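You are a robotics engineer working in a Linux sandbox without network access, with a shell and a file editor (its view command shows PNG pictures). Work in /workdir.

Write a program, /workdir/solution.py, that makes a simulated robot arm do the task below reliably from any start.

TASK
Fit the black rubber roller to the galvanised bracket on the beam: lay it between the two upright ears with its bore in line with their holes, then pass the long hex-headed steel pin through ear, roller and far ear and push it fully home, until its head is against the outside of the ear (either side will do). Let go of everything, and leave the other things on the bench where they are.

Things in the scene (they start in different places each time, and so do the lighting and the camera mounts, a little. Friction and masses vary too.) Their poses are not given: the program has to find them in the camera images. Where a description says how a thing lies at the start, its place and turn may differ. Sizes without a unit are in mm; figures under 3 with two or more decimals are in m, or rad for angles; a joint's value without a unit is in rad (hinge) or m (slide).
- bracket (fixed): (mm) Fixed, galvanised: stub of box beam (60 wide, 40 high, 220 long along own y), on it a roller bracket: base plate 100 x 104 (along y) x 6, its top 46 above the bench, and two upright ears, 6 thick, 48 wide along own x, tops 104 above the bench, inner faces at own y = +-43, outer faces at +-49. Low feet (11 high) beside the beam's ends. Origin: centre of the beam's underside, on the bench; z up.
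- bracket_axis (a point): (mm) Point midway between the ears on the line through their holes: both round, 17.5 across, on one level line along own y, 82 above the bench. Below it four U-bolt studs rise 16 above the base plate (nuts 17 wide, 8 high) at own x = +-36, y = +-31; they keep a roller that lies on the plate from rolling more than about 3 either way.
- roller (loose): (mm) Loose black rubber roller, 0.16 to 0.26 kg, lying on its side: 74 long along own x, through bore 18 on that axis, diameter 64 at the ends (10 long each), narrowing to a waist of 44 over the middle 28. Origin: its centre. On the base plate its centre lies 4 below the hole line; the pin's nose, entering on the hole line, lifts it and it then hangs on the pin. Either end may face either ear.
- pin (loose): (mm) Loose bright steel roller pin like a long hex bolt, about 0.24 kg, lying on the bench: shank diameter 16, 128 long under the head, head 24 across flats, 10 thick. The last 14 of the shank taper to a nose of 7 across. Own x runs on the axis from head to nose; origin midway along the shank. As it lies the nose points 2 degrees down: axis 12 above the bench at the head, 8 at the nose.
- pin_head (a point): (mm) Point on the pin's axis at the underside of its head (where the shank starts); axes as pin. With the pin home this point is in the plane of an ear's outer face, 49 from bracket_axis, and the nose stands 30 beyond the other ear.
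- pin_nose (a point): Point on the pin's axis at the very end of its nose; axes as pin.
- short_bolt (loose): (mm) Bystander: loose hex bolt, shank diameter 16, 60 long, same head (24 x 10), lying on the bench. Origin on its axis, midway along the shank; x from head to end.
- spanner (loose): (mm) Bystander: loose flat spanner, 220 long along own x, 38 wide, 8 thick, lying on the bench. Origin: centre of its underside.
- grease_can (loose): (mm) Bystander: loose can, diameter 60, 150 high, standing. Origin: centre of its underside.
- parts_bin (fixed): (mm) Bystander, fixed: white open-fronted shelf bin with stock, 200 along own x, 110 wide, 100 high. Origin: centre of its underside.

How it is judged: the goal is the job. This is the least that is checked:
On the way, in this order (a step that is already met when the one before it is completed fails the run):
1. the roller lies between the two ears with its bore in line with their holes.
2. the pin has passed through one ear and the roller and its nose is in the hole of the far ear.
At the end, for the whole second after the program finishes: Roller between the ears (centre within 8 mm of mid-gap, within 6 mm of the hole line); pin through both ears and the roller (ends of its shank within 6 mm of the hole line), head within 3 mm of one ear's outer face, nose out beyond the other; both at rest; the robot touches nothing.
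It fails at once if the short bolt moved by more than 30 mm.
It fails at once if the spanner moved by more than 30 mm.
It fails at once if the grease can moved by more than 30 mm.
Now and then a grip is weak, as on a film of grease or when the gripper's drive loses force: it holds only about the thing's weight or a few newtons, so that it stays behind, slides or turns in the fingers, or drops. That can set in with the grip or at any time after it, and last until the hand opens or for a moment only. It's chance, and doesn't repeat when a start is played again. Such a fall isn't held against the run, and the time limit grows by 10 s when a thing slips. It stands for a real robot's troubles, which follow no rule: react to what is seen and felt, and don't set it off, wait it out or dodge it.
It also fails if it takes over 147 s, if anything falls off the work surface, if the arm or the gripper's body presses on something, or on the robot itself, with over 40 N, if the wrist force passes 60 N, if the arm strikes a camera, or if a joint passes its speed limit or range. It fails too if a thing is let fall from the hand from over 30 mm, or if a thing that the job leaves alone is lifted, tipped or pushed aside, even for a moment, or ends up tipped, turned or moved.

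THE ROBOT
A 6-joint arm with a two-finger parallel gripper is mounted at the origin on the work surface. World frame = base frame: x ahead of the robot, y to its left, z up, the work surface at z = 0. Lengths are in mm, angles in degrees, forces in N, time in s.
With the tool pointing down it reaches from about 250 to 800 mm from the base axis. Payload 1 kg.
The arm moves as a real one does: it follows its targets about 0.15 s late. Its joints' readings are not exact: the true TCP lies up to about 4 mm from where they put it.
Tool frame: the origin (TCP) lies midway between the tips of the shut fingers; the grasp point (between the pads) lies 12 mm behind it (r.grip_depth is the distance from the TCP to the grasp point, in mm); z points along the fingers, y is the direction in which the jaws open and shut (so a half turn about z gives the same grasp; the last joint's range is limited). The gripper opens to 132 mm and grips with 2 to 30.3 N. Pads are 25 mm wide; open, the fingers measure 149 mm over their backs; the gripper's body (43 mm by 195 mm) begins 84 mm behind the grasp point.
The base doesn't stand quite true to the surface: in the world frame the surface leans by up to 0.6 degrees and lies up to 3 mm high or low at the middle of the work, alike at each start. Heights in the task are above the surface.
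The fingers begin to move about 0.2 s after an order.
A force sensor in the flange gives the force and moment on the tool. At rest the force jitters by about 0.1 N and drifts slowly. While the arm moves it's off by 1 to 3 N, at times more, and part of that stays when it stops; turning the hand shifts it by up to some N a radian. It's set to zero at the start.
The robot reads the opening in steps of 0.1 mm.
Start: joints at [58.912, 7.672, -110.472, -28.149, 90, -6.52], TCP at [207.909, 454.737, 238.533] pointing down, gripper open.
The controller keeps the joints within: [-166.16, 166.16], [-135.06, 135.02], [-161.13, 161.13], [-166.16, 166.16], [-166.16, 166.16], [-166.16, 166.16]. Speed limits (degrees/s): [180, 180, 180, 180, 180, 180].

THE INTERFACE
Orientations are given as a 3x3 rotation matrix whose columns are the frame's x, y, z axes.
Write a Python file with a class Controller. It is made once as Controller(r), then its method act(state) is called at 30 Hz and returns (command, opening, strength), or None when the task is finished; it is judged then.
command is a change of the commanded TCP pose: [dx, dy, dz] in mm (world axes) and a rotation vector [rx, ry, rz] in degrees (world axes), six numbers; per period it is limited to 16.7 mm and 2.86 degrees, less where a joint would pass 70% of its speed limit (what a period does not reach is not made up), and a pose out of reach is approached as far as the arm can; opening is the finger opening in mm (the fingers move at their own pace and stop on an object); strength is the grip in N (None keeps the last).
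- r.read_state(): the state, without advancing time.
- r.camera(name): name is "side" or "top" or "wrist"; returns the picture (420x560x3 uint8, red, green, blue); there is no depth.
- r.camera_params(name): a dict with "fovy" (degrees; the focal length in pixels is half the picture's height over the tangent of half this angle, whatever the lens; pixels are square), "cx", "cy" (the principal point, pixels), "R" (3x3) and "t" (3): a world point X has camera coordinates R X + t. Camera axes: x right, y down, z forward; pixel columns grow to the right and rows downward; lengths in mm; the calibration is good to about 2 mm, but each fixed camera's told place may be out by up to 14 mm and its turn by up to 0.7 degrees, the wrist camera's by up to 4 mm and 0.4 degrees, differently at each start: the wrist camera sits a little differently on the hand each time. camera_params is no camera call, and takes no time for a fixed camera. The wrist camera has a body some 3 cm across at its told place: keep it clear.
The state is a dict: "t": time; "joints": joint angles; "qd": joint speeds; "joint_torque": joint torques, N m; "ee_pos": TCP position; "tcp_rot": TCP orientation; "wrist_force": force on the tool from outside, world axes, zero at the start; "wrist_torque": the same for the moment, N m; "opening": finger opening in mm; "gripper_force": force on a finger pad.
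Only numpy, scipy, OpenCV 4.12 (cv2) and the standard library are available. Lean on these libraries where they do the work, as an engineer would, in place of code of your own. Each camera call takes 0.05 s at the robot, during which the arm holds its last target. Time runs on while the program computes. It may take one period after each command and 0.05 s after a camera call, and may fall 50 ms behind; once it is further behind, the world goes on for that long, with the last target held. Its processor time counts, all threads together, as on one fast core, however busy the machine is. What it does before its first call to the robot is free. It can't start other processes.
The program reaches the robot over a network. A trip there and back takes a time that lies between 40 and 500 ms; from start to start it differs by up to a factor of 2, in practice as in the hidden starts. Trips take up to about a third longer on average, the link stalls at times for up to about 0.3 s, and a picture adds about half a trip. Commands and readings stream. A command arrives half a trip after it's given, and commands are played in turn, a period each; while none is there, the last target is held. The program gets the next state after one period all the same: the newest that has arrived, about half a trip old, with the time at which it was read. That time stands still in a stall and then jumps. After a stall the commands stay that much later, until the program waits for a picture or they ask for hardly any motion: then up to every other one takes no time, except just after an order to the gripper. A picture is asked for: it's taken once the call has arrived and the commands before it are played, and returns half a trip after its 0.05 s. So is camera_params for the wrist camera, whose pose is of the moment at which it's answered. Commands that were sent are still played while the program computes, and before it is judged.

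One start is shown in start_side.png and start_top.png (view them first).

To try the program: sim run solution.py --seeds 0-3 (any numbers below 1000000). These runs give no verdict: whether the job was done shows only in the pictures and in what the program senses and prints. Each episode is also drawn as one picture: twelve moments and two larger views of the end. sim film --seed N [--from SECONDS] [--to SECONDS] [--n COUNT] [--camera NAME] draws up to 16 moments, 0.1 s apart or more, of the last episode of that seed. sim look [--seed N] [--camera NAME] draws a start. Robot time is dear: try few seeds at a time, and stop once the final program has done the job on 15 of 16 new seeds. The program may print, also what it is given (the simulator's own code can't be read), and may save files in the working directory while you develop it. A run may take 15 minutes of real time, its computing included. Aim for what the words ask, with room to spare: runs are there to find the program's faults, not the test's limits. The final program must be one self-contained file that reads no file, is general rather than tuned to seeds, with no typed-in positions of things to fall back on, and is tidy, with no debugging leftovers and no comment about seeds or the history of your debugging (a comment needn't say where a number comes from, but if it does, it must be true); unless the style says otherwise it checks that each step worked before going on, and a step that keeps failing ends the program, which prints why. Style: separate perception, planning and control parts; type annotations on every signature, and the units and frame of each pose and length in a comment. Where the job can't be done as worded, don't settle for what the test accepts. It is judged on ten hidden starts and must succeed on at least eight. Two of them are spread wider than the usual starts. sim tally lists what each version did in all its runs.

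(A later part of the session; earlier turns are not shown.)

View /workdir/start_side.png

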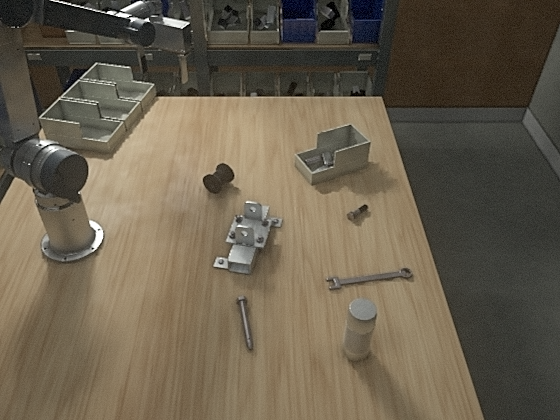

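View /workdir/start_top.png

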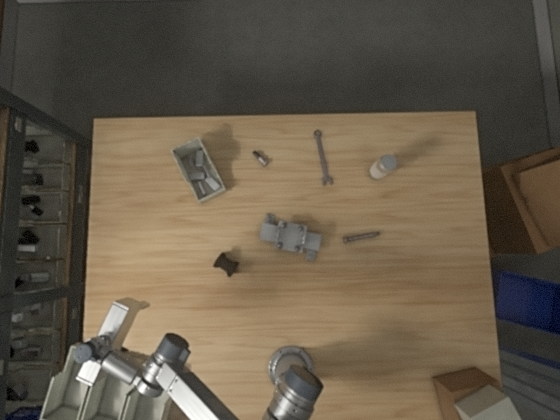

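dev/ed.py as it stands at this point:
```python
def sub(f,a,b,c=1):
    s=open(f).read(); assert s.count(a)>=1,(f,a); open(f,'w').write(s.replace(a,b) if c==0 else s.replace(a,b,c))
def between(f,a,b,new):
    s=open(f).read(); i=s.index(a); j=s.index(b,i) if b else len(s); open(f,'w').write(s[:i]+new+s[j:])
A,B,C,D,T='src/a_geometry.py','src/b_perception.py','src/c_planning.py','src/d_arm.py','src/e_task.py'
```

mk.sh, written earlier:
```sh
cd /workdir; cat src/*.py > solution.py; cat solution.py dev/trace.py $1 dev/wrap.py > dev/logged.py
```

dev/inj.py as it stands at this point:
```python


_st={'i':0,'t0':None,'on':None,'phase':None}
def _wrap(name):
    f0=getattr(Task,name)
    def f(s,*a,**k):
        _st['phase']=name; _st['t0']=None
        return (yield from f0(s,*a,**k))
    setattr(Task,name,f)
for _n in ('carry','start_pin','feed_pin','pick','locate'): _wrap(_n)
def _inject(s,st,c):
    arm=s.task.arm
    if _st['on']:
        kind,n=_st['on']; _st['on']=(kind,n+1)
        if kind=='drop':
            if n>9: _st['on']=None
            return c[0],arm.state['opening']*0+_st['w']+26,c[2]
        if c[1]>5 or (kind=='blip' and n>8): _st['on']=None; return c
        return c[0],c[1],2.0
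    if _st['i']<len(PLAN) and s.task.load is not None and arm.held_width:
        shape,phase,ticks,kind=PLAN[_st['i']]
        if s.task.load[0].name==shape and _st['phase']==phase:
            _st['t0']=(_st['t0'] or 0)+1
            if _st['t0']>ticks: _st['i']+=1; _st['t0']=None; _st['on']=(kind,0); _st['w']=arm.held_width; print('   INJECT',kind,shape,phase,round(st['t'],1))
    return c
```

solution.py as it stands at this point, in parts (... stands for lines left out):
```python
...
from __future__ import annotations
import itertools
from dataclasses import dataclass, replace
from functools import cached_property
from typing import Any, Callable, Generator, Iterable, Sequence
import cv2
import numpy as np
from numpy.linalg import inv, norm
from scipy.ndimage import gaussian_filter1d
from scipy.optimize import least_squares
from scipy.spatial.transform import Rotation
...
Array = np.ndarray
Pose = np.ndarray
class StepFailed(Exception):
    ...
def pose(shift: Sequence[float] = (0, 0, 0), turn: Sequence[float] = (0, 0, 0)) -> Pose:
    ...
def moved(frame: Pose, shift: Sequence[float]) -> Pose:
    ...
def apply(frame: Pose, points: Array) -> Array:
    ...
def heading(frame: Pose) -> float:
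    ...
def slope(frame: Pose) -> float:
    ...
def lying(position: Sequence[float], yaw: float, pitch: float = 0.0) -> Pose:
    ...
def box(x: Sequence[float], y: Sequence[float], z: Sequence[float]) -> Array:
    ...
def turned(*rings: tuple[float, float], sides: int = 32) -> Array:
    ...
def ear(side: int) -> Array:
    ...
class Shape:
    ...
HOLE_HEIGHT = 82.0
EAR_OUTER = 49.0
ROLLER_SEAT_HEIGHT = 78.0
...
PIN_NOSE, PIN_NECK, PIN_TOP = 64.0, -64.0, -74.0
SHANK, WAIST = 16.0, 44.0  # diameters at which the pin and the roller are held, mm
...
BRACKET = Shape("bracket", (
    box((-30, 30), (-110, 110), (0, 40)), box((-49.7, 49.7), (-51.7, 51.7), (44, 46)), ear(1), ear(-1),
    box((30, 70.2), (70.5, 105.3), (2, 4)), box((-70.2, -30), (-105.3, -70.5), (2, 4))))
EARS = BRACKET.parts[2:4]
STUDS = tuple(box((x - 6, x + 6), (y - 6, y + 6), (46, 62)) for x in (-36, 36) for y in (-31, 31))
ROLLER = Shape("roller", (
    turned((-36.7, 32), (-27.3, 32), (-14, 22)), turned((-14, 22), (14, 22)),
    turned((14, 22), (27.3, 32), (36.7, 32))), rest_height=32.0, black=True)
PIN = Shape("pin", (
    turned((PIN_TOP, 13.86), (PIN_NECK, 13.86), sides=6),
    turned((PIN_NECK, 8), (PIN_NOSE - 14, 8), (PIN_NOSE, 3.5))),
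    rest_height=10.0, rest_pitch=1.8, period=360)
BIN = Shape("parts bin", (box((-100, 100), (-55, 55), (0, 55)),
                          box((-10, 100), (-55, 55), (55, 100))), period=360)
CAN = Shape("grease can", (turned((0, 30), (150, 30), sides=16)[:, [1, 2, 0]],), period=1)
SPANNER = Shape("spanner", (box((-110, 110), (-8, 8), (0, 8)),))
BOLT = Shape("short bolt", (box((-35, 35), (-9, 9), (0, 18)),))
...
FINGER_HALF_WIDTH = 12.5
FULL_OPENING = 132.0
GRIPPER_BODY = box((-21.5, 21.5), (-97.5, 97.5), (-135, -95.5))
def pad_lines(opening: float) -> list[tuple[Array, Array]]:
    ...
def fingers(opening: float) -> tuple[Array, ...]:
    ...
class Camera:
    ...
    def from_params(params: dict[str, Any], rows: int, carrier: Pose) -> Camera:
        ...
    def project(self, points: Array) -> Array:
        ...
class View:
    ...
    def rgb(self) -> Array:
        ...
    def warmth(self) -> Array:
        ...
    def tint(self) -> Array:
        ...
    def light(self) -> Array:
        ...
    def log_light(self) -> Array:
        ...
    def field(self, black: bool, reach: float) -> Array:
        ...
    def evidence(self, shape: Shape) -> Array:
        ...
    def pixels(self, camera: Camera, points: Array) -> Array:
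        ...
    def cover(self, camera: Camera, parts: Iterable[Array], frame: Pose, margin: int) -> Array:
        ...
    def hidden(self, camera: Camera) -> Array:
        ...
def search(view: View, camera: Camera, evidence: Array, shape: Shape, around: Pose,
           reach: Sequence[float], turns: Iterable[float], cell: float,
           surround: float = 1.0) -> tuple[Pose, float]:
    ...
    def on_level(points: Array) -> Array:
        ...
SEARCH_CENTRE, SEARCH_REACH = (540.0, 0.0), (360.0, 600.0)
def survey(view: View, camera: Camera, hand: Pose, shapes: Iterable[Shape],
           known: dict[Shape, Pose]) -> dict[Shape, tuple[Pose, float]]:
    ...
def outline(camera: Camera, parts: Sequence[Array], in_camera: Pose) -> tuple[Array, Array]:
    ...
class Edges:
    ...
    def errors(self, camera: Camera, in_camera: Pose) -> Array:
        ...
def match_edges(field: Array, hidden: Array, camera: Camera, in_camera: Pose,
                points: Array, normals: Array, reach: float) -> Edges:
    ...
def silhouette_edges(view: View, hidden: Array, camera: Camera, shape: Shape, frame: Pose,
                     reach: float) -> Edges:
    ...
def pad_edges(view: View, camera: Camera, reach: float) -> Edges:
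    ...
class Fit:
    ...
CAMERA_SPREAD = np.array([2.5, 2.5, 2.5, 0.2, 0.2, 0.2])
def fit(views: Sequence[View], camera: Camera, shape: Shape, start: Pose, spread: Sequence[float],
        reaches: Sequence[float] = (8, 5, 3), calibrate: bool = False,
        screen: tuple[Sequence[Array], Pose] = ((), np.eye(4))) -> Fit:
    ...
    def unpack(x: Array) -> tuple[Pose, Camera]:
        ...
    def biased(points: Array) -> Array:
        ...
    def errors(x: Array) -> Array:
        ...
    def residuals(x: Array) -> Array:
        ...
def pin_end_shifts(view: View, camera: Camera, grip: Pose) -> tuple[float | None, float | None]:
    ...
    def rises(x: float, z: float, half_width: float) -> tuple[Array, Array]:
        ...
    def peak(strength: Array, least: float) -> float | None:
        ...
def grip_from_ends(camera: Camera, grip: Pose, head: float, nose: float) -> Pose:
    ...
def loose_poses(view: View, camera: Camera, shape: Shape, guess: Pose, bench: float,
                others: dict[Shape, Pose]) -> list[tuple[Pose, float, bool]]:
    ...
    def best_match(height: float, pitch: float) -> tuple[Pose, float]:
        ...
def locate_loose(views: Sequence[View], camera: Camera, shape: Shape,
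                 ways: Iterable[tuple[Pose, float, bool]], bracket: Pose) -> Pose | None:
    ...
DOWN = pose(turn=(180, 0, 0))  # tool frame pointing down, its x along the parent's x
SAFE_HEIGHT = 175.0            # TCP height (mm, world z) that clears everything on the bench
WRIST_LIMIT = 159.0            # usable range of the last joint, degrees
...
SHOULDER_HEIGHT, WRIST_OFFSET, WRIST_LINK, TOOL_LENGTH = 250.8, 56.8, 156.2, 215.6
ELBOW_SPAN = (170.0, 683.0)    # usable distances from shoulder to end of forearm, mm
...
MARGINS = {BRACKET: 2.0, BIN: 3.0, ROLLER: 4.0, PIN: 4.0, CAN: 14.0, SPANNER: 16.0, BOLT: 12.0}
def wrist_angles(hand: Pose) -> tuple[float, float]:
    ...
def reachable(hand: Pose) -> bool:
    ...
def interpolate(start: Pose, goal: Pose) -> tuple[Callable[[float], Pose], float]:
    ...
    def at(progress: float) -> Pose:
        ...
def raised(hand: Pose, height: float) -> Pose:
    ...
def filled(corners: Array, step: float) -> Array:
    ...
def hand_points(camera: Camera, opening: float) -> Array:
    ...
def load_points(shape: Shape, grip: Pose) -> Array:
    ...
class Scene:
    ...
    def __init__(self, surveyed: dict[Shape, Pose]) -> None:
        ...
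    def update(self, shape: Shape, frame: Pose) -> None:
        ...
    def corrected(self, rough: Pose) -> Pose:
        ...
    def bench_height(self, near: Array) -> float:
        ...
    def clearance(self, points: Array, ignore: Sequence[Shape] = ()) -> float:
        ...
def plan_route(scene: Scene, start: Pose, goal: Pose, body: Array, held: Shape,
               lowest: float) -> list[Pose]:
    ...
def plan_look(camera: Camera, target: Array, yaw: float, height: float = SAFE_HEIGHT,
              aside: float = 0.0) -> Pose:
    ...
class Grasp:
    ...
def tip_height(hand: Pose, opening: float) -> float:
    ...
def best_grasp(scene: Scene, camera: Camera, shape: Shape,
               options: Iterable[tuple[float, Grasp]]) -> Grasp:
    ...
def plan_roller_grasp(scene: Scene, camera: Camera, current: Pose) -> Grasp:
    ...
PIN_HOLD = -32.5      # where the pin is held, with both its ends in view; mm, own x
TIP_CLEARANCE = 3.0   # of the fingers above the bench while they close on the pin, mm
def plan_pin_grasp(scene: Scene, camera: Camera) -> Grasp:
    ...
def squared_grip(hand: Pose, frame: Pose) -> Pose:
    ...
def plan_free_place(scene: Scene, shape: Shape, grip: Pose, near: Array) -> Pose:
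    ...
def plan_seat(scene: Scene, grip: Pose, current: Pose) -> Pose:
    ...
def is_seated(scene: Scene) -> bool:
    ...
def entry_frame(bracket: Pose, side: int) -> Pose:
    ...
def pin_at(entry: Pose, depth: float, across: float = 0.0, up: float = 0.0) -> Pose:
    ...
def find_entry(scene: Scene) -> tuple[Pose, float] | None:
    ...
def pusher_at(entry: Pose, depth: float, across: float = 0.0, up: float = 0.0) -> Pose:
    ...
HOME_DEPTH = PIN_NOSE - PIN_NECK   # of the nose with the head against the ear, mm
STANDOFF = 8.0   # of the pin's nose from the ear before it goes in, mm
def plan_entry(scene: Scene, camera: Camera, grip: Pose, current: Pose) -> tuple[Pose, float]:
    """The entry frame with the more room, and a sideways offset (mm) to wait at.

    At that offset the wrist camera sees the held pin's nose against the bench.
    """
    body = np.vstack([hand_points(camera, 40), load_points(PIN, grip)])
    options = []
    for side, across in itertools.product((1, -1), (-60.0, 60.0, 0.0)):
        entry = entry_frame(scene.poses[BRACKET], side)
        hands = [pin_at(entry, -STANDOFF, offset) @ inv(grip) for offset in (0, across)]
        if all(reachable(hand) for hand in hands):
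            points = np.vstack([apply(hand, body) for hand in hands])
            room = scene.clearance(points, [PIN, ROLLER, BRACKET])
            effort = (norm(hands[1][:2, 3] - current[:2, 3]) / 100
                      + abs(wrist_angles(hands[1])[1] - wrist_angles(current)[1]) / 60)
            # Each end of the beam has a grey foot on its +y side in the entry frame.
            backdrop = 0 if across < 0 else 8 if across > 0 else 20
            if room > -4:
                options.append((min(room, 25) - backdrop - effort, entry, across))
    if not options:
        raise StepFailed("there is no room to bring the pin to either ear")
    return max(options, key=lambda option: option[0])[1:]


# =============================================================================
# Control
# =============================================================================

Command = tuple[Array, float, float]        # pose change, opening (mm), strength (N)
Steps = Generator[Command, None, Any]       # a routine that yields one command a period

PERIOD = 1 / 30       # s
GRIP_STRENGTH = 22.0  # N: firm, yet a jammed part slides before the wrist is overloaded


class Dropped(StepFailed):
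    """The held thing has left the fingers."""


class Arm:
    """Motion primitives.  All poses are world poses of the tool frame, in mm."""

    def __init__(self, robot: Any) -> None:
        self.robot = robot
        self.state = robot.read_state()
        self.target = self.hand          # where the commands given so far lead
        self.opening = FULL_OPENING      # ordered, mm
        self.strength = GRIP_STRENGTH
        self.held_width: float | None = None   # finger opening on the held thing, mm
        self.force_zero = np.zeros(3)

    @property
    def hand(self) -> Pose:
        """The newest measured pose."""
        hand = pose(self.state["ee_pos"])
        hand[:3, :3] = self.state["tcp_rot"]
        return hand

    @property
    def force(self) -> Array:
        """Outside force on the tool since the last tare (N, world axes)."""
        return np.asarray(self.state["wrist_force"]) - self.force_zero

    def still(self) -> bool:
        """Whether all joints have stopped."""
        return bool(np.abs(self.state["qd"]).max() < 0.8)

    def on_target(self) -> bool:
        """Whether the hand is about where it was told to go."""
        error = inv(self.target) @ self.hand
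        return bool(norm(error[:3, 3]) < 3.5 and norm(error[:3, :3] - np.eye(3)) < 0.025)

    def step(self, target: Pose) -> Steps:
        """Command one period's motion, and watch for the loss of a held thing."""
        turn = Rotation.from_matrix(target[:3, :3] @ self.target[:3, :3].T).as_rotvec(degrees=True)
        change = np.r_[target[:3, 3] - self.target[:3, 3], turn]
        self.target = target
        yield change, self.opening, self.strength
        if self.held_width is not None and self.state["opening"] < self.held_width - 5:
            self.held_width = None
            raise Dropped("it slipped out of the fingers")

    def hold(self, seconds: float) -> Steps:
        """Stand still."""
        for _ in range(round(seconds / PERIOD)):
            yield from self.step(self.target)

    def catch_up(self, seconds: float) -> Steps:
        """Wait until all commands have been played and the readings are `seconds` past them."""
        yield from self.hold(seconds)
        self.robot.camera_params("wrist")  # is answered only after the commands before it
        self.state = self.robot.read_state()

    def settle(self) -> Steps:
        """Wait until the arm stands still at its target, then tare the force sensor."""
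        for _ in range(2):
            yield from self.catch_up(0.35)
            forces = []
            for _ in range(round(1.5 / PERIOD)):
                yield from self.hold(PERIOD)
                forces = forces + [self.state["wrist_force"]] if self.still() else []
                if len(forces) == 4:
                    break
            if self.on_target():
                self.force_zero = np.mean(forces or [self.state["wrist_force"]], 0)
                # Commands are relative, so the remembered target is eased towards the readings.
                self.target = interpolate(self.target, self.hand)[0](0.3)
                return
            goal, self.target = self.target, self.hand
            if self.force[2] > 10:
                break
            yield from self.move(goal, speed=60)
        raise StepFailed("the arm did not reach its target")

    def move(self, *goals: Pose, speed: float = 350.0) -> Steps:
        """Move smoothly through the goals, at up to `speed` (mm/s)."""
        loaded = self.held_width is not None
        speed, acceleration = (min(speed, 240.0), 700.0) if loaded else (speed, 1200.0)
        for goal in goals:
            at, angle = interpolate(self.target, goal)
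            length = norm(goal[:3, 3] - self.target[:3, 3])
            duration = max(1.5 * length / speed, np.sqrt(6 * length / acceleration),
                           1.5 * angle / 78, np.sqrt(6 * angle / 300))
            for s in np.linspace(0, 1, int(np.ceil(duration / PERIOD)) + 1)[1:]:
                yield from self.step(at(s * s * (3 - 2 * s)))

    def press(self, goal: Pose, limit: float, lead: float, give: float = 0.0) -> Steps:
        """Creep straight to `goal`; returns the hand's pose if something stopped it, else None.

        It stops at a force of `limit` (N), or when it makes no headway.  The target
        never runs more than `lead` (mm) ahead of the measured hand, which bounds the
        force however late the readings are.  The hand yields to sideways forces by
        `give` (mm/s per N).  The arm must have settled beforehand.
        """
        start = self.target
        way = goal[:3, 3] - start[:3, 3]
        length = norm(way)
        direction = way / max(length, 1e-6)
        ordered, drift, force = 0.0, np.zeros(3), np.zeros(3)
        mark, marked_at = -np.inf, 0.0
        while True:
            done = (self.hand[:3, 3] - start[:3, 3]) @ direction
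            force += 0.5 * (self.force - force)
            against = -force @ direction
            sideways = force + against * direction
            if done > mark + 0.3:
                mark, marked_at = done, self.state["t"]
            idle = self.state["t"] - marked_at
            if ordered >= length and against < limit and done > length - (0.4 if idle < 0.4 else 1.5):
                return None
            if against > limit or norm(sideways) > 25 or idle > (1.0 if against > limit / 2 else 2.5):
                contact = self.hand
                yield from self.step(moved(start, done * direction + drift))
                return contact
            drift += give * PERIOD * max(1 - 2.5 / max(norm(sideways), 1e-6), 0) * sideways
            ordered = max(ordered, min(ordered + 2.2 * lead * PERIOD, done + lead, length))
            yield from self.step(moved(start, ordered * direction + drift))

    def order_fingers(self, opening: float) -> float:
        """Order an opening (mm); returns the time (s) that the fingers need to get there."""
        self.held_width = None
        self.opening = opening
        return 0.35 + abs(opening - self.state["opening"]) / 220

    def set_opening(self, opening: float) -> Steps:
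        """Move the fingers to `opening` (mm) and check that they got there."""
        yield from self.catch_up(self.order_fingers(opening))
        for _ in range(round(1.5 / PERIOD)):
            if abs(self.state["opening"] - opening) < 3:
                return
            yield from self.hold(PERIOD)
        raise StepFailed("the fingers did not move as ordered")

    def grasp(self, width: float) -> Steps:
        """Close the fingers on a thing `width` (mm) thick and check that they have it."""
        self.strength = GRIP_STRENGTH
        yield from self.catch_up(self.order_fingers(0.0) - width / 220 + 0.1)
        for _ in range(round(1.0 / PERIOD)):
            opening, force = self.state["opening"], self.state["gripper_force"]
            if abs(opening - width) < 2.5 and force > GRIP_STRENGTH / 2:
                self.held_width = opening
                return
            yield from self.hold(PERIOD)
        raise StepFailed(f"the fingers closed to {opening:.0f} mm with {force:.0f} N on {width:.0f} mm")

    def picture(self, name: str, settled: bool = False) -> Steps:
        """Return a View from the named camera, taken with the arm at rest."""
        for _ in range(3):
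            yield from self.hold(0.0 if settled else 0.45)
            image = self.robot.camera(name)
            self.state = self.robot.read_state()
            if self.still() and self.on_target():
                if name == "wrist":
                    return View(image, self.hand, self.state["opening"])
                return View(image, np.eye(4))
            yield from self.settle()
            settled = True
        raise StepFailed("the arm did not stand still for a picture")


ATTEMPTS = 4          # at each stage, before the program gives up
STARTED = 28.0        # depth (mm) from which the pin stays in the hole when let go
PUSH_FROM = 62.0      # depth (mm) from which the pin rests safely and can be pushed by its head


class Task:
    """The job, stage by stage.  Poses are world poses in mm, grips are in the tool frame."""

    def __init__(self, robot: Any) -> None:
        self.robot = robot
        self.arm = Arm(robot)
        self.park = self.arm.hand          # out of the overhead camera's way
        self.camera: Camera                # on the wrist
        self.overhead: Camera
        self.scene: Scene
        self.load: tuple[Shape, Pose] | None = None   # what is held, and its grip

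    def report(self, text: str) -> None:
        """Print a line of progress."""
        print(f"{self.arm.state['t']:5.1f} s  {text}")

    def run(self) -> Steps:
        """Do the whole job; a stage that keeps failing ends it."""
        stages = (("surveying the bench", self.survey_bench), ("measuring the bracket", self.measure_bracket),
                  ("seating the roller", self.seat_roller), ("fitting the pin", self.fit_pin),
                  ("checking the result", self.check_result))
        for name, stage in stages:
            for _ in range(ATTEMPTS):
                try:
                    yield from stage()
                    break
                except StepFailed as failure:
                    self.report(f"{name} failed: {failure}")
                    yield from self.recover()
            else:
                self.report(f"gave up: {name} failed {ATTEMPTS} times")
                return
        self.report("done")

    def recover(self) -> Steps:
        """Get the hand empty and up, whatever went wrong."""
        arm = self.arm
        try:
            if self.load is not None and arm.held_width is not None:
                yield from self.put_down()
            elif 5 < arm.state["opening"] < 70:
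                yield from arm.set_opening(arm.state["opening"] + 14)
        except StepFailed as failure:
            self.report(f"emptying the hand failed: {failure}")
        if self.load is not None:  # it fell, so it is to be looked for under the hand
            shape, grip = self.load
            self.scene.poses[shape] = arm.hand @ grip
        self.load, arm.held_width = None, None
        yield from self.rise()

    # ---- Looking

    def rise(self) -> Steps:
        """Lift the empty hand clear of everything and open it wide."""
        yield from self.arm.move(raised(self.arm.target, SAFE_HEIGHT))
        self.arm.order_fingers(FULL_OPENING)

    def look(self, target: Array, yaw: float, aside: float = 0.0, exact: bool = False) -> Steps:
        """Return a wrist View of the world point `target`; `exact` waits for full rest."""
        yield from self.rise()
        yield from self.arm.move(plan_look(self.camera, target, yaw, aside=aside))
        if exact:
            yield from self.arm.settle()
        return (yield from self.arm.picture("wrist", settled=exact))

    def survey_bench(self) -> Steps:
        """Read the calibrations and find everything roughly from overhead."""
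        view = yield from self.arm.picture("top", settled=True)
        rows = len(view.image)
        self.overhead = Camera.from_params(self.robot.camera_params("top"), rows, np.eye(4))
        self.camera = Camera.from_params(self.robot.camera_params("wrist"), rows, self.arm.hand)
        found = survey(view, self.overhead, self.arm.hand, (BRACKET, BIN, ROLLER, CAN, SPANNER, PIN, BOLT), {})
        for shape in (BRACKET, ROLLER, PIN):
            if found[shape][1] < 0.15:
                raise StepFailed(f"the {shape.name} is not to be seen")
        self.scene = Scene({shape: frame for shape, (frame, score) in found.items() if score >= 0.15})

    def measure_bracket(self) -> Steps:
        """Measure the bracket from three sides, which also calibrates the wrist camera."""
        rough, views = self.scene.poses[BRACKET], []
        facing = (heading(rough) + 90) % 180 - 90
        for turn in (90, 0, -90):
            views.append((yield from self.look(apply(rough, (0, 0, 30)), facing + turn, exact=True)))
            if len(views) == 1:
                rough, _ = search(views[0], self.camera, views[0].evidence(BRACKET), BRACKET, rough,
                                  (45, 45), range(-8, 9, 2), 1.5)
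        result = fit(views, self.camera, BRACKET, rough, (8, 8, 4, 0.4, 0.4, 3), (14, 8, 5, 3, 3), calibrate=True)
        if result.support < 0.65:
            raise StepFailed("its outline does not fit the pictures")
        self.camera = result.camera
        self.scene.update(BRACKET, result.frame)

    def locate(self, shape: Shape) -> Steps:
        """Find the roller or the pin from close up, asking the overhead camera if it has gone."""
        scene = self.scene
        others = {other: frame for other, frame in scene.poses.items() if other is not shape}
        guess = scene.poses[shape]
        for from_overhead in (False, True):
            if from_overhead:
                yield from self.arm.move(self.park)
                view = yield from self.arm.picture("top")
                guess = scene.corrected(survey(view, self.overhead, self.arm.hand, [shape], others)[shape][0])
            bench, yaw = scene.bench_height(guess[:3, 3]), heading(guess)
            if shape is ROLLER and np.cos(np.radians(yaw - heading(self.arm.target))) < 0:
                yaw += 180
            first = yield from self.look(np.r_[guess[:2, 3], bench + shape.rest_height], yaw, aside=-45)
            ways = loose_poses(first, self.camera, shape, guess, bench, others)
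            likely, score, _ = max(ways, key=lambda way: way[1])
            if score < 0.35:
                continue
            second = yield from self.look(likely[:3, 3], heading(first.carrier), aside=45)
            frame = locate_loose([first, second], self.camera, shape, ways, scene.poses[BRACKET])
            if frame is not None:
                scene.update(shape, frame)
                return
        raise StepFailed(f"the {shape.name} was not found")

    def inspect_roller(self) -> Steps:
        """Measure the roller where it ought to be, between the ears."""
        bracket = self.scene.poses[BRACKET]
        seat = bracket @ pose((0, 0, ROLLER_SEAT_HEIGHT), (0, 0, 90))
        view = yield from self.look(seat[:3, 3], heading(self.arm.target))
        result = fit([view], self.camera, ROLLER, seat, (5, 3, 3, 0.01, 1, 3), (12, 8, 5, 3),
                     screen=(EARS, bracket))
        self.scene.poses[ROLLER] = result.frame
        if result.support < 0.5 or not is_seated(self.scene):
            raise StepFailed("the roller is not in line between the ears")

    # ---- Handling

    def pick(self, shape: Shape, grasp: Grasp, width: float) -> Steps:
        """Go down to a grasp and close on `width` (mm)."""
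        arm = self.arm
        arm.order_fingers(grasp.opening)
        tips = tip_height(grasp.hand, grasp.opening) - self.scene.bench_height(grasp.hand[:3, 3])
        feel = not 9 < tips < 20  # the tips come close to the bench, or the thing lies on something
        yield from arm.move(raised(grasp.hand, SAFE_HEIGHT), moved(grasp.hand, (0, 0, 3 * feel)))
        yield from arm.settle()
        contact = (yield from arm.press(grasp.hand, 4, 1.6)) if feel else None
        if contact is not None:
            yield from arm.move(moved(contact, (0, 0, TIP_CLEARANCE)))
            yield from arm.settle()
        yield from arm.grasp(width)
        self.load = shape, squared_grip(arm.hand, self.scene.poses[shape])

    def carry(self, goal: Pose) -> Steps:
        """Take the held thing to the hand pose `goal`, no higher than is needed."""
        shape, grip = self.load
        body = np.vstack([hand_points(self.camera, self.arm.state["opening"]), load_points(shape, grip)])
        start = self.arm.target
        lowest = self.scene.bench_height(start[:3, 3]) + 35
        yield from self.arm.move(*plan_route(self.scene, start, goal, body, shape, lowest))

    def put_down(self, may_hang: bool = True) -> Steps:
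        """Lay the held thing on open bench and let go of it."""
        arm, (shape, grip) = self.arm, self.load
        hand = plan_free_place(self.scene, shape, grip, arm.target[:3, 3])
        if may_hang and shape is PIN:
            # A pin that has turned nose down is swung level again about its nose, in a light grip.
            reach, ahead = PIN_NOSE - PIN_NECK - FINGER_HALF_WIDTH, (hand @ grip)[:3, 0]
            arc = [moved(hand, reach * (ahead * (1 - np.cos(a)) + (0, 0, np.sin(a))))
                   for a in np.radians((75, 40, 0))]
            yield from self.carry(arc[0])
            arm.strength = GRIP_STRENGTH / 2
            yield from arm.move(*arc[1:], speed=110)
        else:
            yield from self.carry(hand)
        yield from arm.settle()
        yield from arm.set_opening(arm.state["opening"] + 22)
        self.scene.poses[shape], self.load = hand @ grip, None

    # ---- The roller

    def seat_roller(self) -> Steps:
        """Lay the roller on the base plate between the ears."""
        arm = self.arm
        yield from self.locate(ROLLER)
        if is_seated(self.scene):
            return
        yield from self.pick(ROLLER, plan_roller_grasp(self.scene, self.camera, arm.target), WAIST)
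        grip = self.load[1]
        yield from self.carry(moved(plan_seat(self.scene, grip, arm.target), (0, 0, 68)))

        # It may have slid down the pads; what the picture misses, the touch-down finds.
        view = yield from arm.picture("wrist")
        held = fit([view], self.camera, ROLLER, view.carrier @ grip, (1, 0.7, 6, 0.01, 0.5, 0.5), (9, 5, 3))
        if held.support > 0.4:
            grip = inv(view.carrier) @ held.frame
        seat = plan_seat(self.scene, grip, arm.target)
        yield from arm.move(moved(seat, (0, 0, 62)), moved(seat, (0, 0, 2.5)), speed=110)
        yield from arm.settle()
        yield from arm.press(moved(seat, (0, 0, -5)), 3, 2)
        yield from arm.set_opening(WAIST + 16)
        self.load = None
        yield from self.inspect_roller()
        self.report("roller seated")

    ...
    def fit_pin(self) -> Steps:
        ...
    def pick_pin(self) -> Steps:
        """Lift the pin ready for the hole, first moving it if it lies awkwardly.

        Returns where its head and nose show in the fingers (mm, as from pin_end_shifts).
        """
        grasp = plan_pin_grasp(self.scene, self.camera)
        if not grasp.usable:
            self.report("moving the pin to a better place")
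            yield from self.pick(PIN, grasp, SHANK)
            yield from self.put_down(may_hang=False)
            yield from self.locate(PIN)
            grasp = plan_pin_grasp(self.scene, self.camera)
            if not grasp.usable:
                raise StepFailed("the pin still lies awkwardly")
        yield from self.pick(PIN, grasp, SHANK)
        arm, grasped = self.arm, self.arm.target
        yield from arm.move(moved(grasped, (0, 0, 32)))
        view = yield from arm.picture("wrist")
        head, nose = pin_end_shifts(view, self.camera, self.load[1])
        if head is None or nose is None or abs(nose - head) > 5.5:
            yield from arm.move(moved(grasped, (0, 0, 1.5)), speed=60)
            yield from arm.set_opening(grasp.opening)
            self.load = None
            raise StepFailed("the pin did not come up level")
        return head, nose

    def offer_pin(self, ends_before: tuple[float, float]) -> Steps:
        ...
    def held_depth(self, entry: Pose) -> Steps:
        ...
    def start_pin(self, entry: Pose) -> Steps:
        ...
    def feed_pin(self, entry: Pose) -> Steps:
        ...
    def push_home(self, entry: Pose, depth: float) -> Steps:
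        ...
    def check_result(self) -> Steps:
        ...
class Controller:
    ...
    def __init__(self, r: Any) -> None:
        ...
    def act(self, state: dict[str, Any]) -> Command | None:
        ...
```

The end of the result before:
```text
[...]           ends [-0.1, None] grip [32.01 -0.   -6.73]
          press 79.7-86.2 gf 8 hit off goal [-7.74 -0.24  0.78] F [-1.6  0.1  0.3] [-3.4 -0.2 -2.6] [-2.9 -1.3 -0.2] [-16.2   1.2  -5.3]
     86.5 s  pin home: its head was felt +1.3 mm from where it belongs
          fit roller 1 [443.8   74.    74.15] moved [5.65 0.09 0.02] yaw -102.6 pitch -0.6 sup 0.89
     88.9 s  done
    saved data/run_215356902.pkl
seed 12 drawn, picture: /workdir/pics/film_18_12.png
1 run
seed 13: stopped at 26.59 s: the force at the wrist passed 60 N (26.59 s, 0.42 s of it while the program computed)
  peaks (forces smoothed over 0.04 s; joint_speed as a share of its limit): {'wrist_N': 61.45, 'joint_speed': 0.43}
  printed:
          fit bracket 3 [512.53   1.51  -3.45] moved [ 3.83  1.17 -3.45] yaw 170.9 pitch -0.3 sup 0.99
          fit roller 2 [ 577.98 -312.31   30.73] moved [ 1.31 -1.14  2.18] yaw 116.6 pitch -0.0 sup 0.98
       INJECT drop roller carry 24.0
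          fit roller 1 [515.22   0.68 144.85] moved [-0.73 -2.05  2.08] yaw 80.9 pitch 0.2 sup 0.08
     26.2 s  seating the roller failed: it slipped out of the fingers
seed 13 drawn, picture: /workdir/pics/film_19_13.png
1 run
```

```bash
cd /workdir; python3 - <<'E'
import sys;sys.path.insert(0,'dev')
from ed import *
sub(D,'''        """Close the fingers on a thing `width` (mm) thick and check that they have it."""''','''        """Close the fingers on a thing `width` (mm) thick and check that they have it.

        They are ordered only a little narrower than that, so that if the thing slides
        out they do not shut above it and then come down on it.
        """''')
sub(D,'self.order_fingers(0.0) - width / 220 + 0.1','self.order_fingers(width - SQUEEZE) + 0.15')
sub(D,'self.held_width - 5','self.held_width - SQUEEZE / 2')
sub(D,'\n\nclass Dropped','SQUEEZE = 4.0         # mm by which the fingers are ordered narrower than the held thing\n\n\nclass Dropped')
sub(T,'''        if held.support > 0.4:
''','''        if held.support < 0.2:
            raise StepFailed("the roller is not where it should be in the fingers")
        if held.support > 0.4:
''')
between(T,'    def put_down(','    # ---- The roller','''    def put_down(self, may_hang: bool = True) -> Steps:
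        """Lay the held thing on open bench and let go of it."""
        arm, (shape, grip) = self.arm, self.load
        hand = plan_free_place(self.scene, shape, grip, arm.target[:3, 3])
        if may_hang and shape is PIN:
            # A pin that has turned nose down is swung level again about its nose, in a light grip.
            reach, ahead = PIN_NOSE - PIN_NECK - FINGER_HALF_WIDTH, (hand @ grip)[:3, 0]
            arc = [moved(hand, reach * (ahead * (1 - np.cos(a)) + (0, 0, np.sin(a))))
                   for a in np.radians((75, 40))]
            yield from self.carry(arc[0])
            arm.strength = GRIP_STRENGTH / 2
            yield from arm.move(arc[1], speed=110)
        else:
            yield from self.carry(moved(hand, (0, 0, FEEL_FROM)))
        yield from self.let_go_at(hand)

    def let_go_at(self, hand: Pose) -> Steps:
        """Lower the held thing to the bench, feeling for it at the end, and open the fingers."""
        arm, (shape, grip) = self.arm, self.load
        yield from arm.move(moved(hand, (0, 0, FEEL_FROM)), speed=110)
        yield from arm.settle()
        yield from arm.press(hand, 6, 2.5)
        yield from arm.set_opening(arm.state["opening"] + 18)
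        self.scene.poses[shape], self.load = hand @ grip, None

''')
sub(T,'''            yield from arm.move(moved(grasped, (0, 0, 1.5)), speed=60)
            yield from arm.set_opening(grasp.opening)
            self.load = None
''','''            yield from self.let_go_at(moved(grasped, (0, 0, 2)))
''')
sub(T,'STARTED = 28.0','FEEL_FROM = 9.0       # height (mm) from which a thing is lowered to the bench by feel\nSTARTED = 28.0')
sub('dev/inj.py',"c[1]>5 or","c[1]>_st['w'] or");sub('dev/inj.py',"if n>9: _st","if n>5: _st")
E
cat > dev/fr.sh <<'E'
cd /workdir; (cat dev/inj.py; echo "PLAN=$2") > /tmp/inj_$1.py; sh dev/mk.sh /tmp/inj_$1.py; cp dev/logged.py dev/fault_$1.py; sim run dev/fault_$1.py --seeds $1
E
sh dev/fr.sh 13 "[('roller','carry',85,'drop'),('pin','carry',25,'drop')]"
```

```text
seed 13: ran (101.94 s, 1.42 s of it while the program computed)
  peaks (forces smoothed over 0.04 s; joint_speed as a share of its limit): {'wrist_N': 18.41, 'joint_speed': 0.44}
  printed:
          fit bracket 3 [512.53   1.51  -3.45] moved [ 3.83  1.17 -3.45] yaw 170.9 pitch -0.3 sup 0.99
          fit roller 2 [ 577.98 -312.31   30.74] moved [ 1.31 -1.14  2.19] yaw 116.6 pitch -0.0 sup 0.98
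       INJECT drop roller carry 23.7
          fit roller 1 [512.67   0.18 132.26] moved [ -1.66   0.02 -10.43] yaw 81.0 pitch 0.2 sup 0.03
     25.3 s  seating the roller failed: the roller is not where it should be in the fingers
     25.4 s  emptying the hand failed: it slipped out of the fingers
          fit roller 2 [509.82   8.23  30.65] moved [-2.44 -3.88  2.06] yaw 90.4 pitch 0.0 sup 0.17
          fit roller 2 [512.76  -1.28  73.68] moved [-3.1   0.05 -2.91] yaw 87.7 pitch 0.1 sup 0.93
          fit roller 2 [512.76  -1.21  73.48] moved [-21.52  -2.21   7.07] yaw 87.8 pitch 0.3 sup 0.91
          fit roller 2 [512.76  -1.18  73.53] moved [ 0.23 -4.1  19.42] yaw 87.7 pitch 0.1 sup 0.91
          fit roller 2 [512.76  -1.34  73.85] moved [ 13.11   2.67 -19.44] yaw 87.7 pitch 0.3 sup 0.92
          fit roller 2 [512.75  -1.33  73.79] moved [ -9.16   2.09 -20.94] yaw 87.7 pitch 0.2 sup 0.90
          fit pin 2 [467.82 259.84   3.61] moved [ 1.03  1.02 -3.31] yaw -149.8 pitch 1.7 sup 0.87
          press 37.2-38.6 gf 0 free off goal [ 0.22 -0.55  0.39] F [-0.3  0.3  0. ]
          ends [-0.8, -1.0] grip [32.53 -0.   -7.27]
       INJECT drop pin carry 42.4
     43.6 s  fitting the pin failed: it slipped out of the fingers
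          fit pin 2 [480.86 200.96   5.04] moved [ 1.7   1.01 -0.28] yaw -122.6 pitch 1.8 sup 0.59
          press 51.8-53.5 gf 0 free off goal [-0.34 -0.07  0.37] F [ 0.2 -0.1  0.2]
     55.6 s  fitting the pin failed: the fingers closed to 16 mm with 9 N on 16 mm
          fit pin 2 [479.15 201.64   4.84] moved [1.47 0.1  0.65] yaw -121.9 pitch 1.9 sup 0.62
          press 63.9-65.4 gf 0 free off goal [-0.23  0.02  0.28] F [0.2 0.1 0.7]
          ends [1.2, 0.3] grip [32.64 -0.   -7.41]
          ends [0.6, 0.2] grip [32.64 -0.   -7.41]
          press 72.7-77.1 gf 22 free off goal [-0.31  0.11 -0.29] F [-0.2  0.6 -0.2] [-0.4  1.   0.2] [-1.4  2.7 -0.5] [-1.8  2.7 -0.5]
          ends [0.5, None] grip [32.97 -0.   -7.2 ]
          press 78.4-84.4 gf 22 free off goal [-0.38  0.61 -0.4 ] F [-2.   3.2 -0.6] [-2.4  4.7 -0.3] [-2.7  4.4  0.2] [-2.3  4.5  0.8]
          ends [0.4, None] grip [32.97 -0.   -7.2 ]
          press 89.6-97.4 gf 7 hit off goal [-7.84 -0.26  0.22] F [-1.7 -0.1 -0.2] [-3.7 -0.  -2.1] [-3.2  0.1 -1.7] [-15.3   2.4  -4. ]
     97.8 s  pin home: its head was felt +1.2 mm from where it belongs
          fit roller 1 [511.88  -4.14  74.35] moved [ 5.86 -0.18 -0.21] yaw -99.3 pitch -0.2 sup 0.97
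    100.3 s  done
    saved data/run_215523012.pkl
seed 13 drawn, picture: /workdir/pics/film_20_13.png
1 run
```

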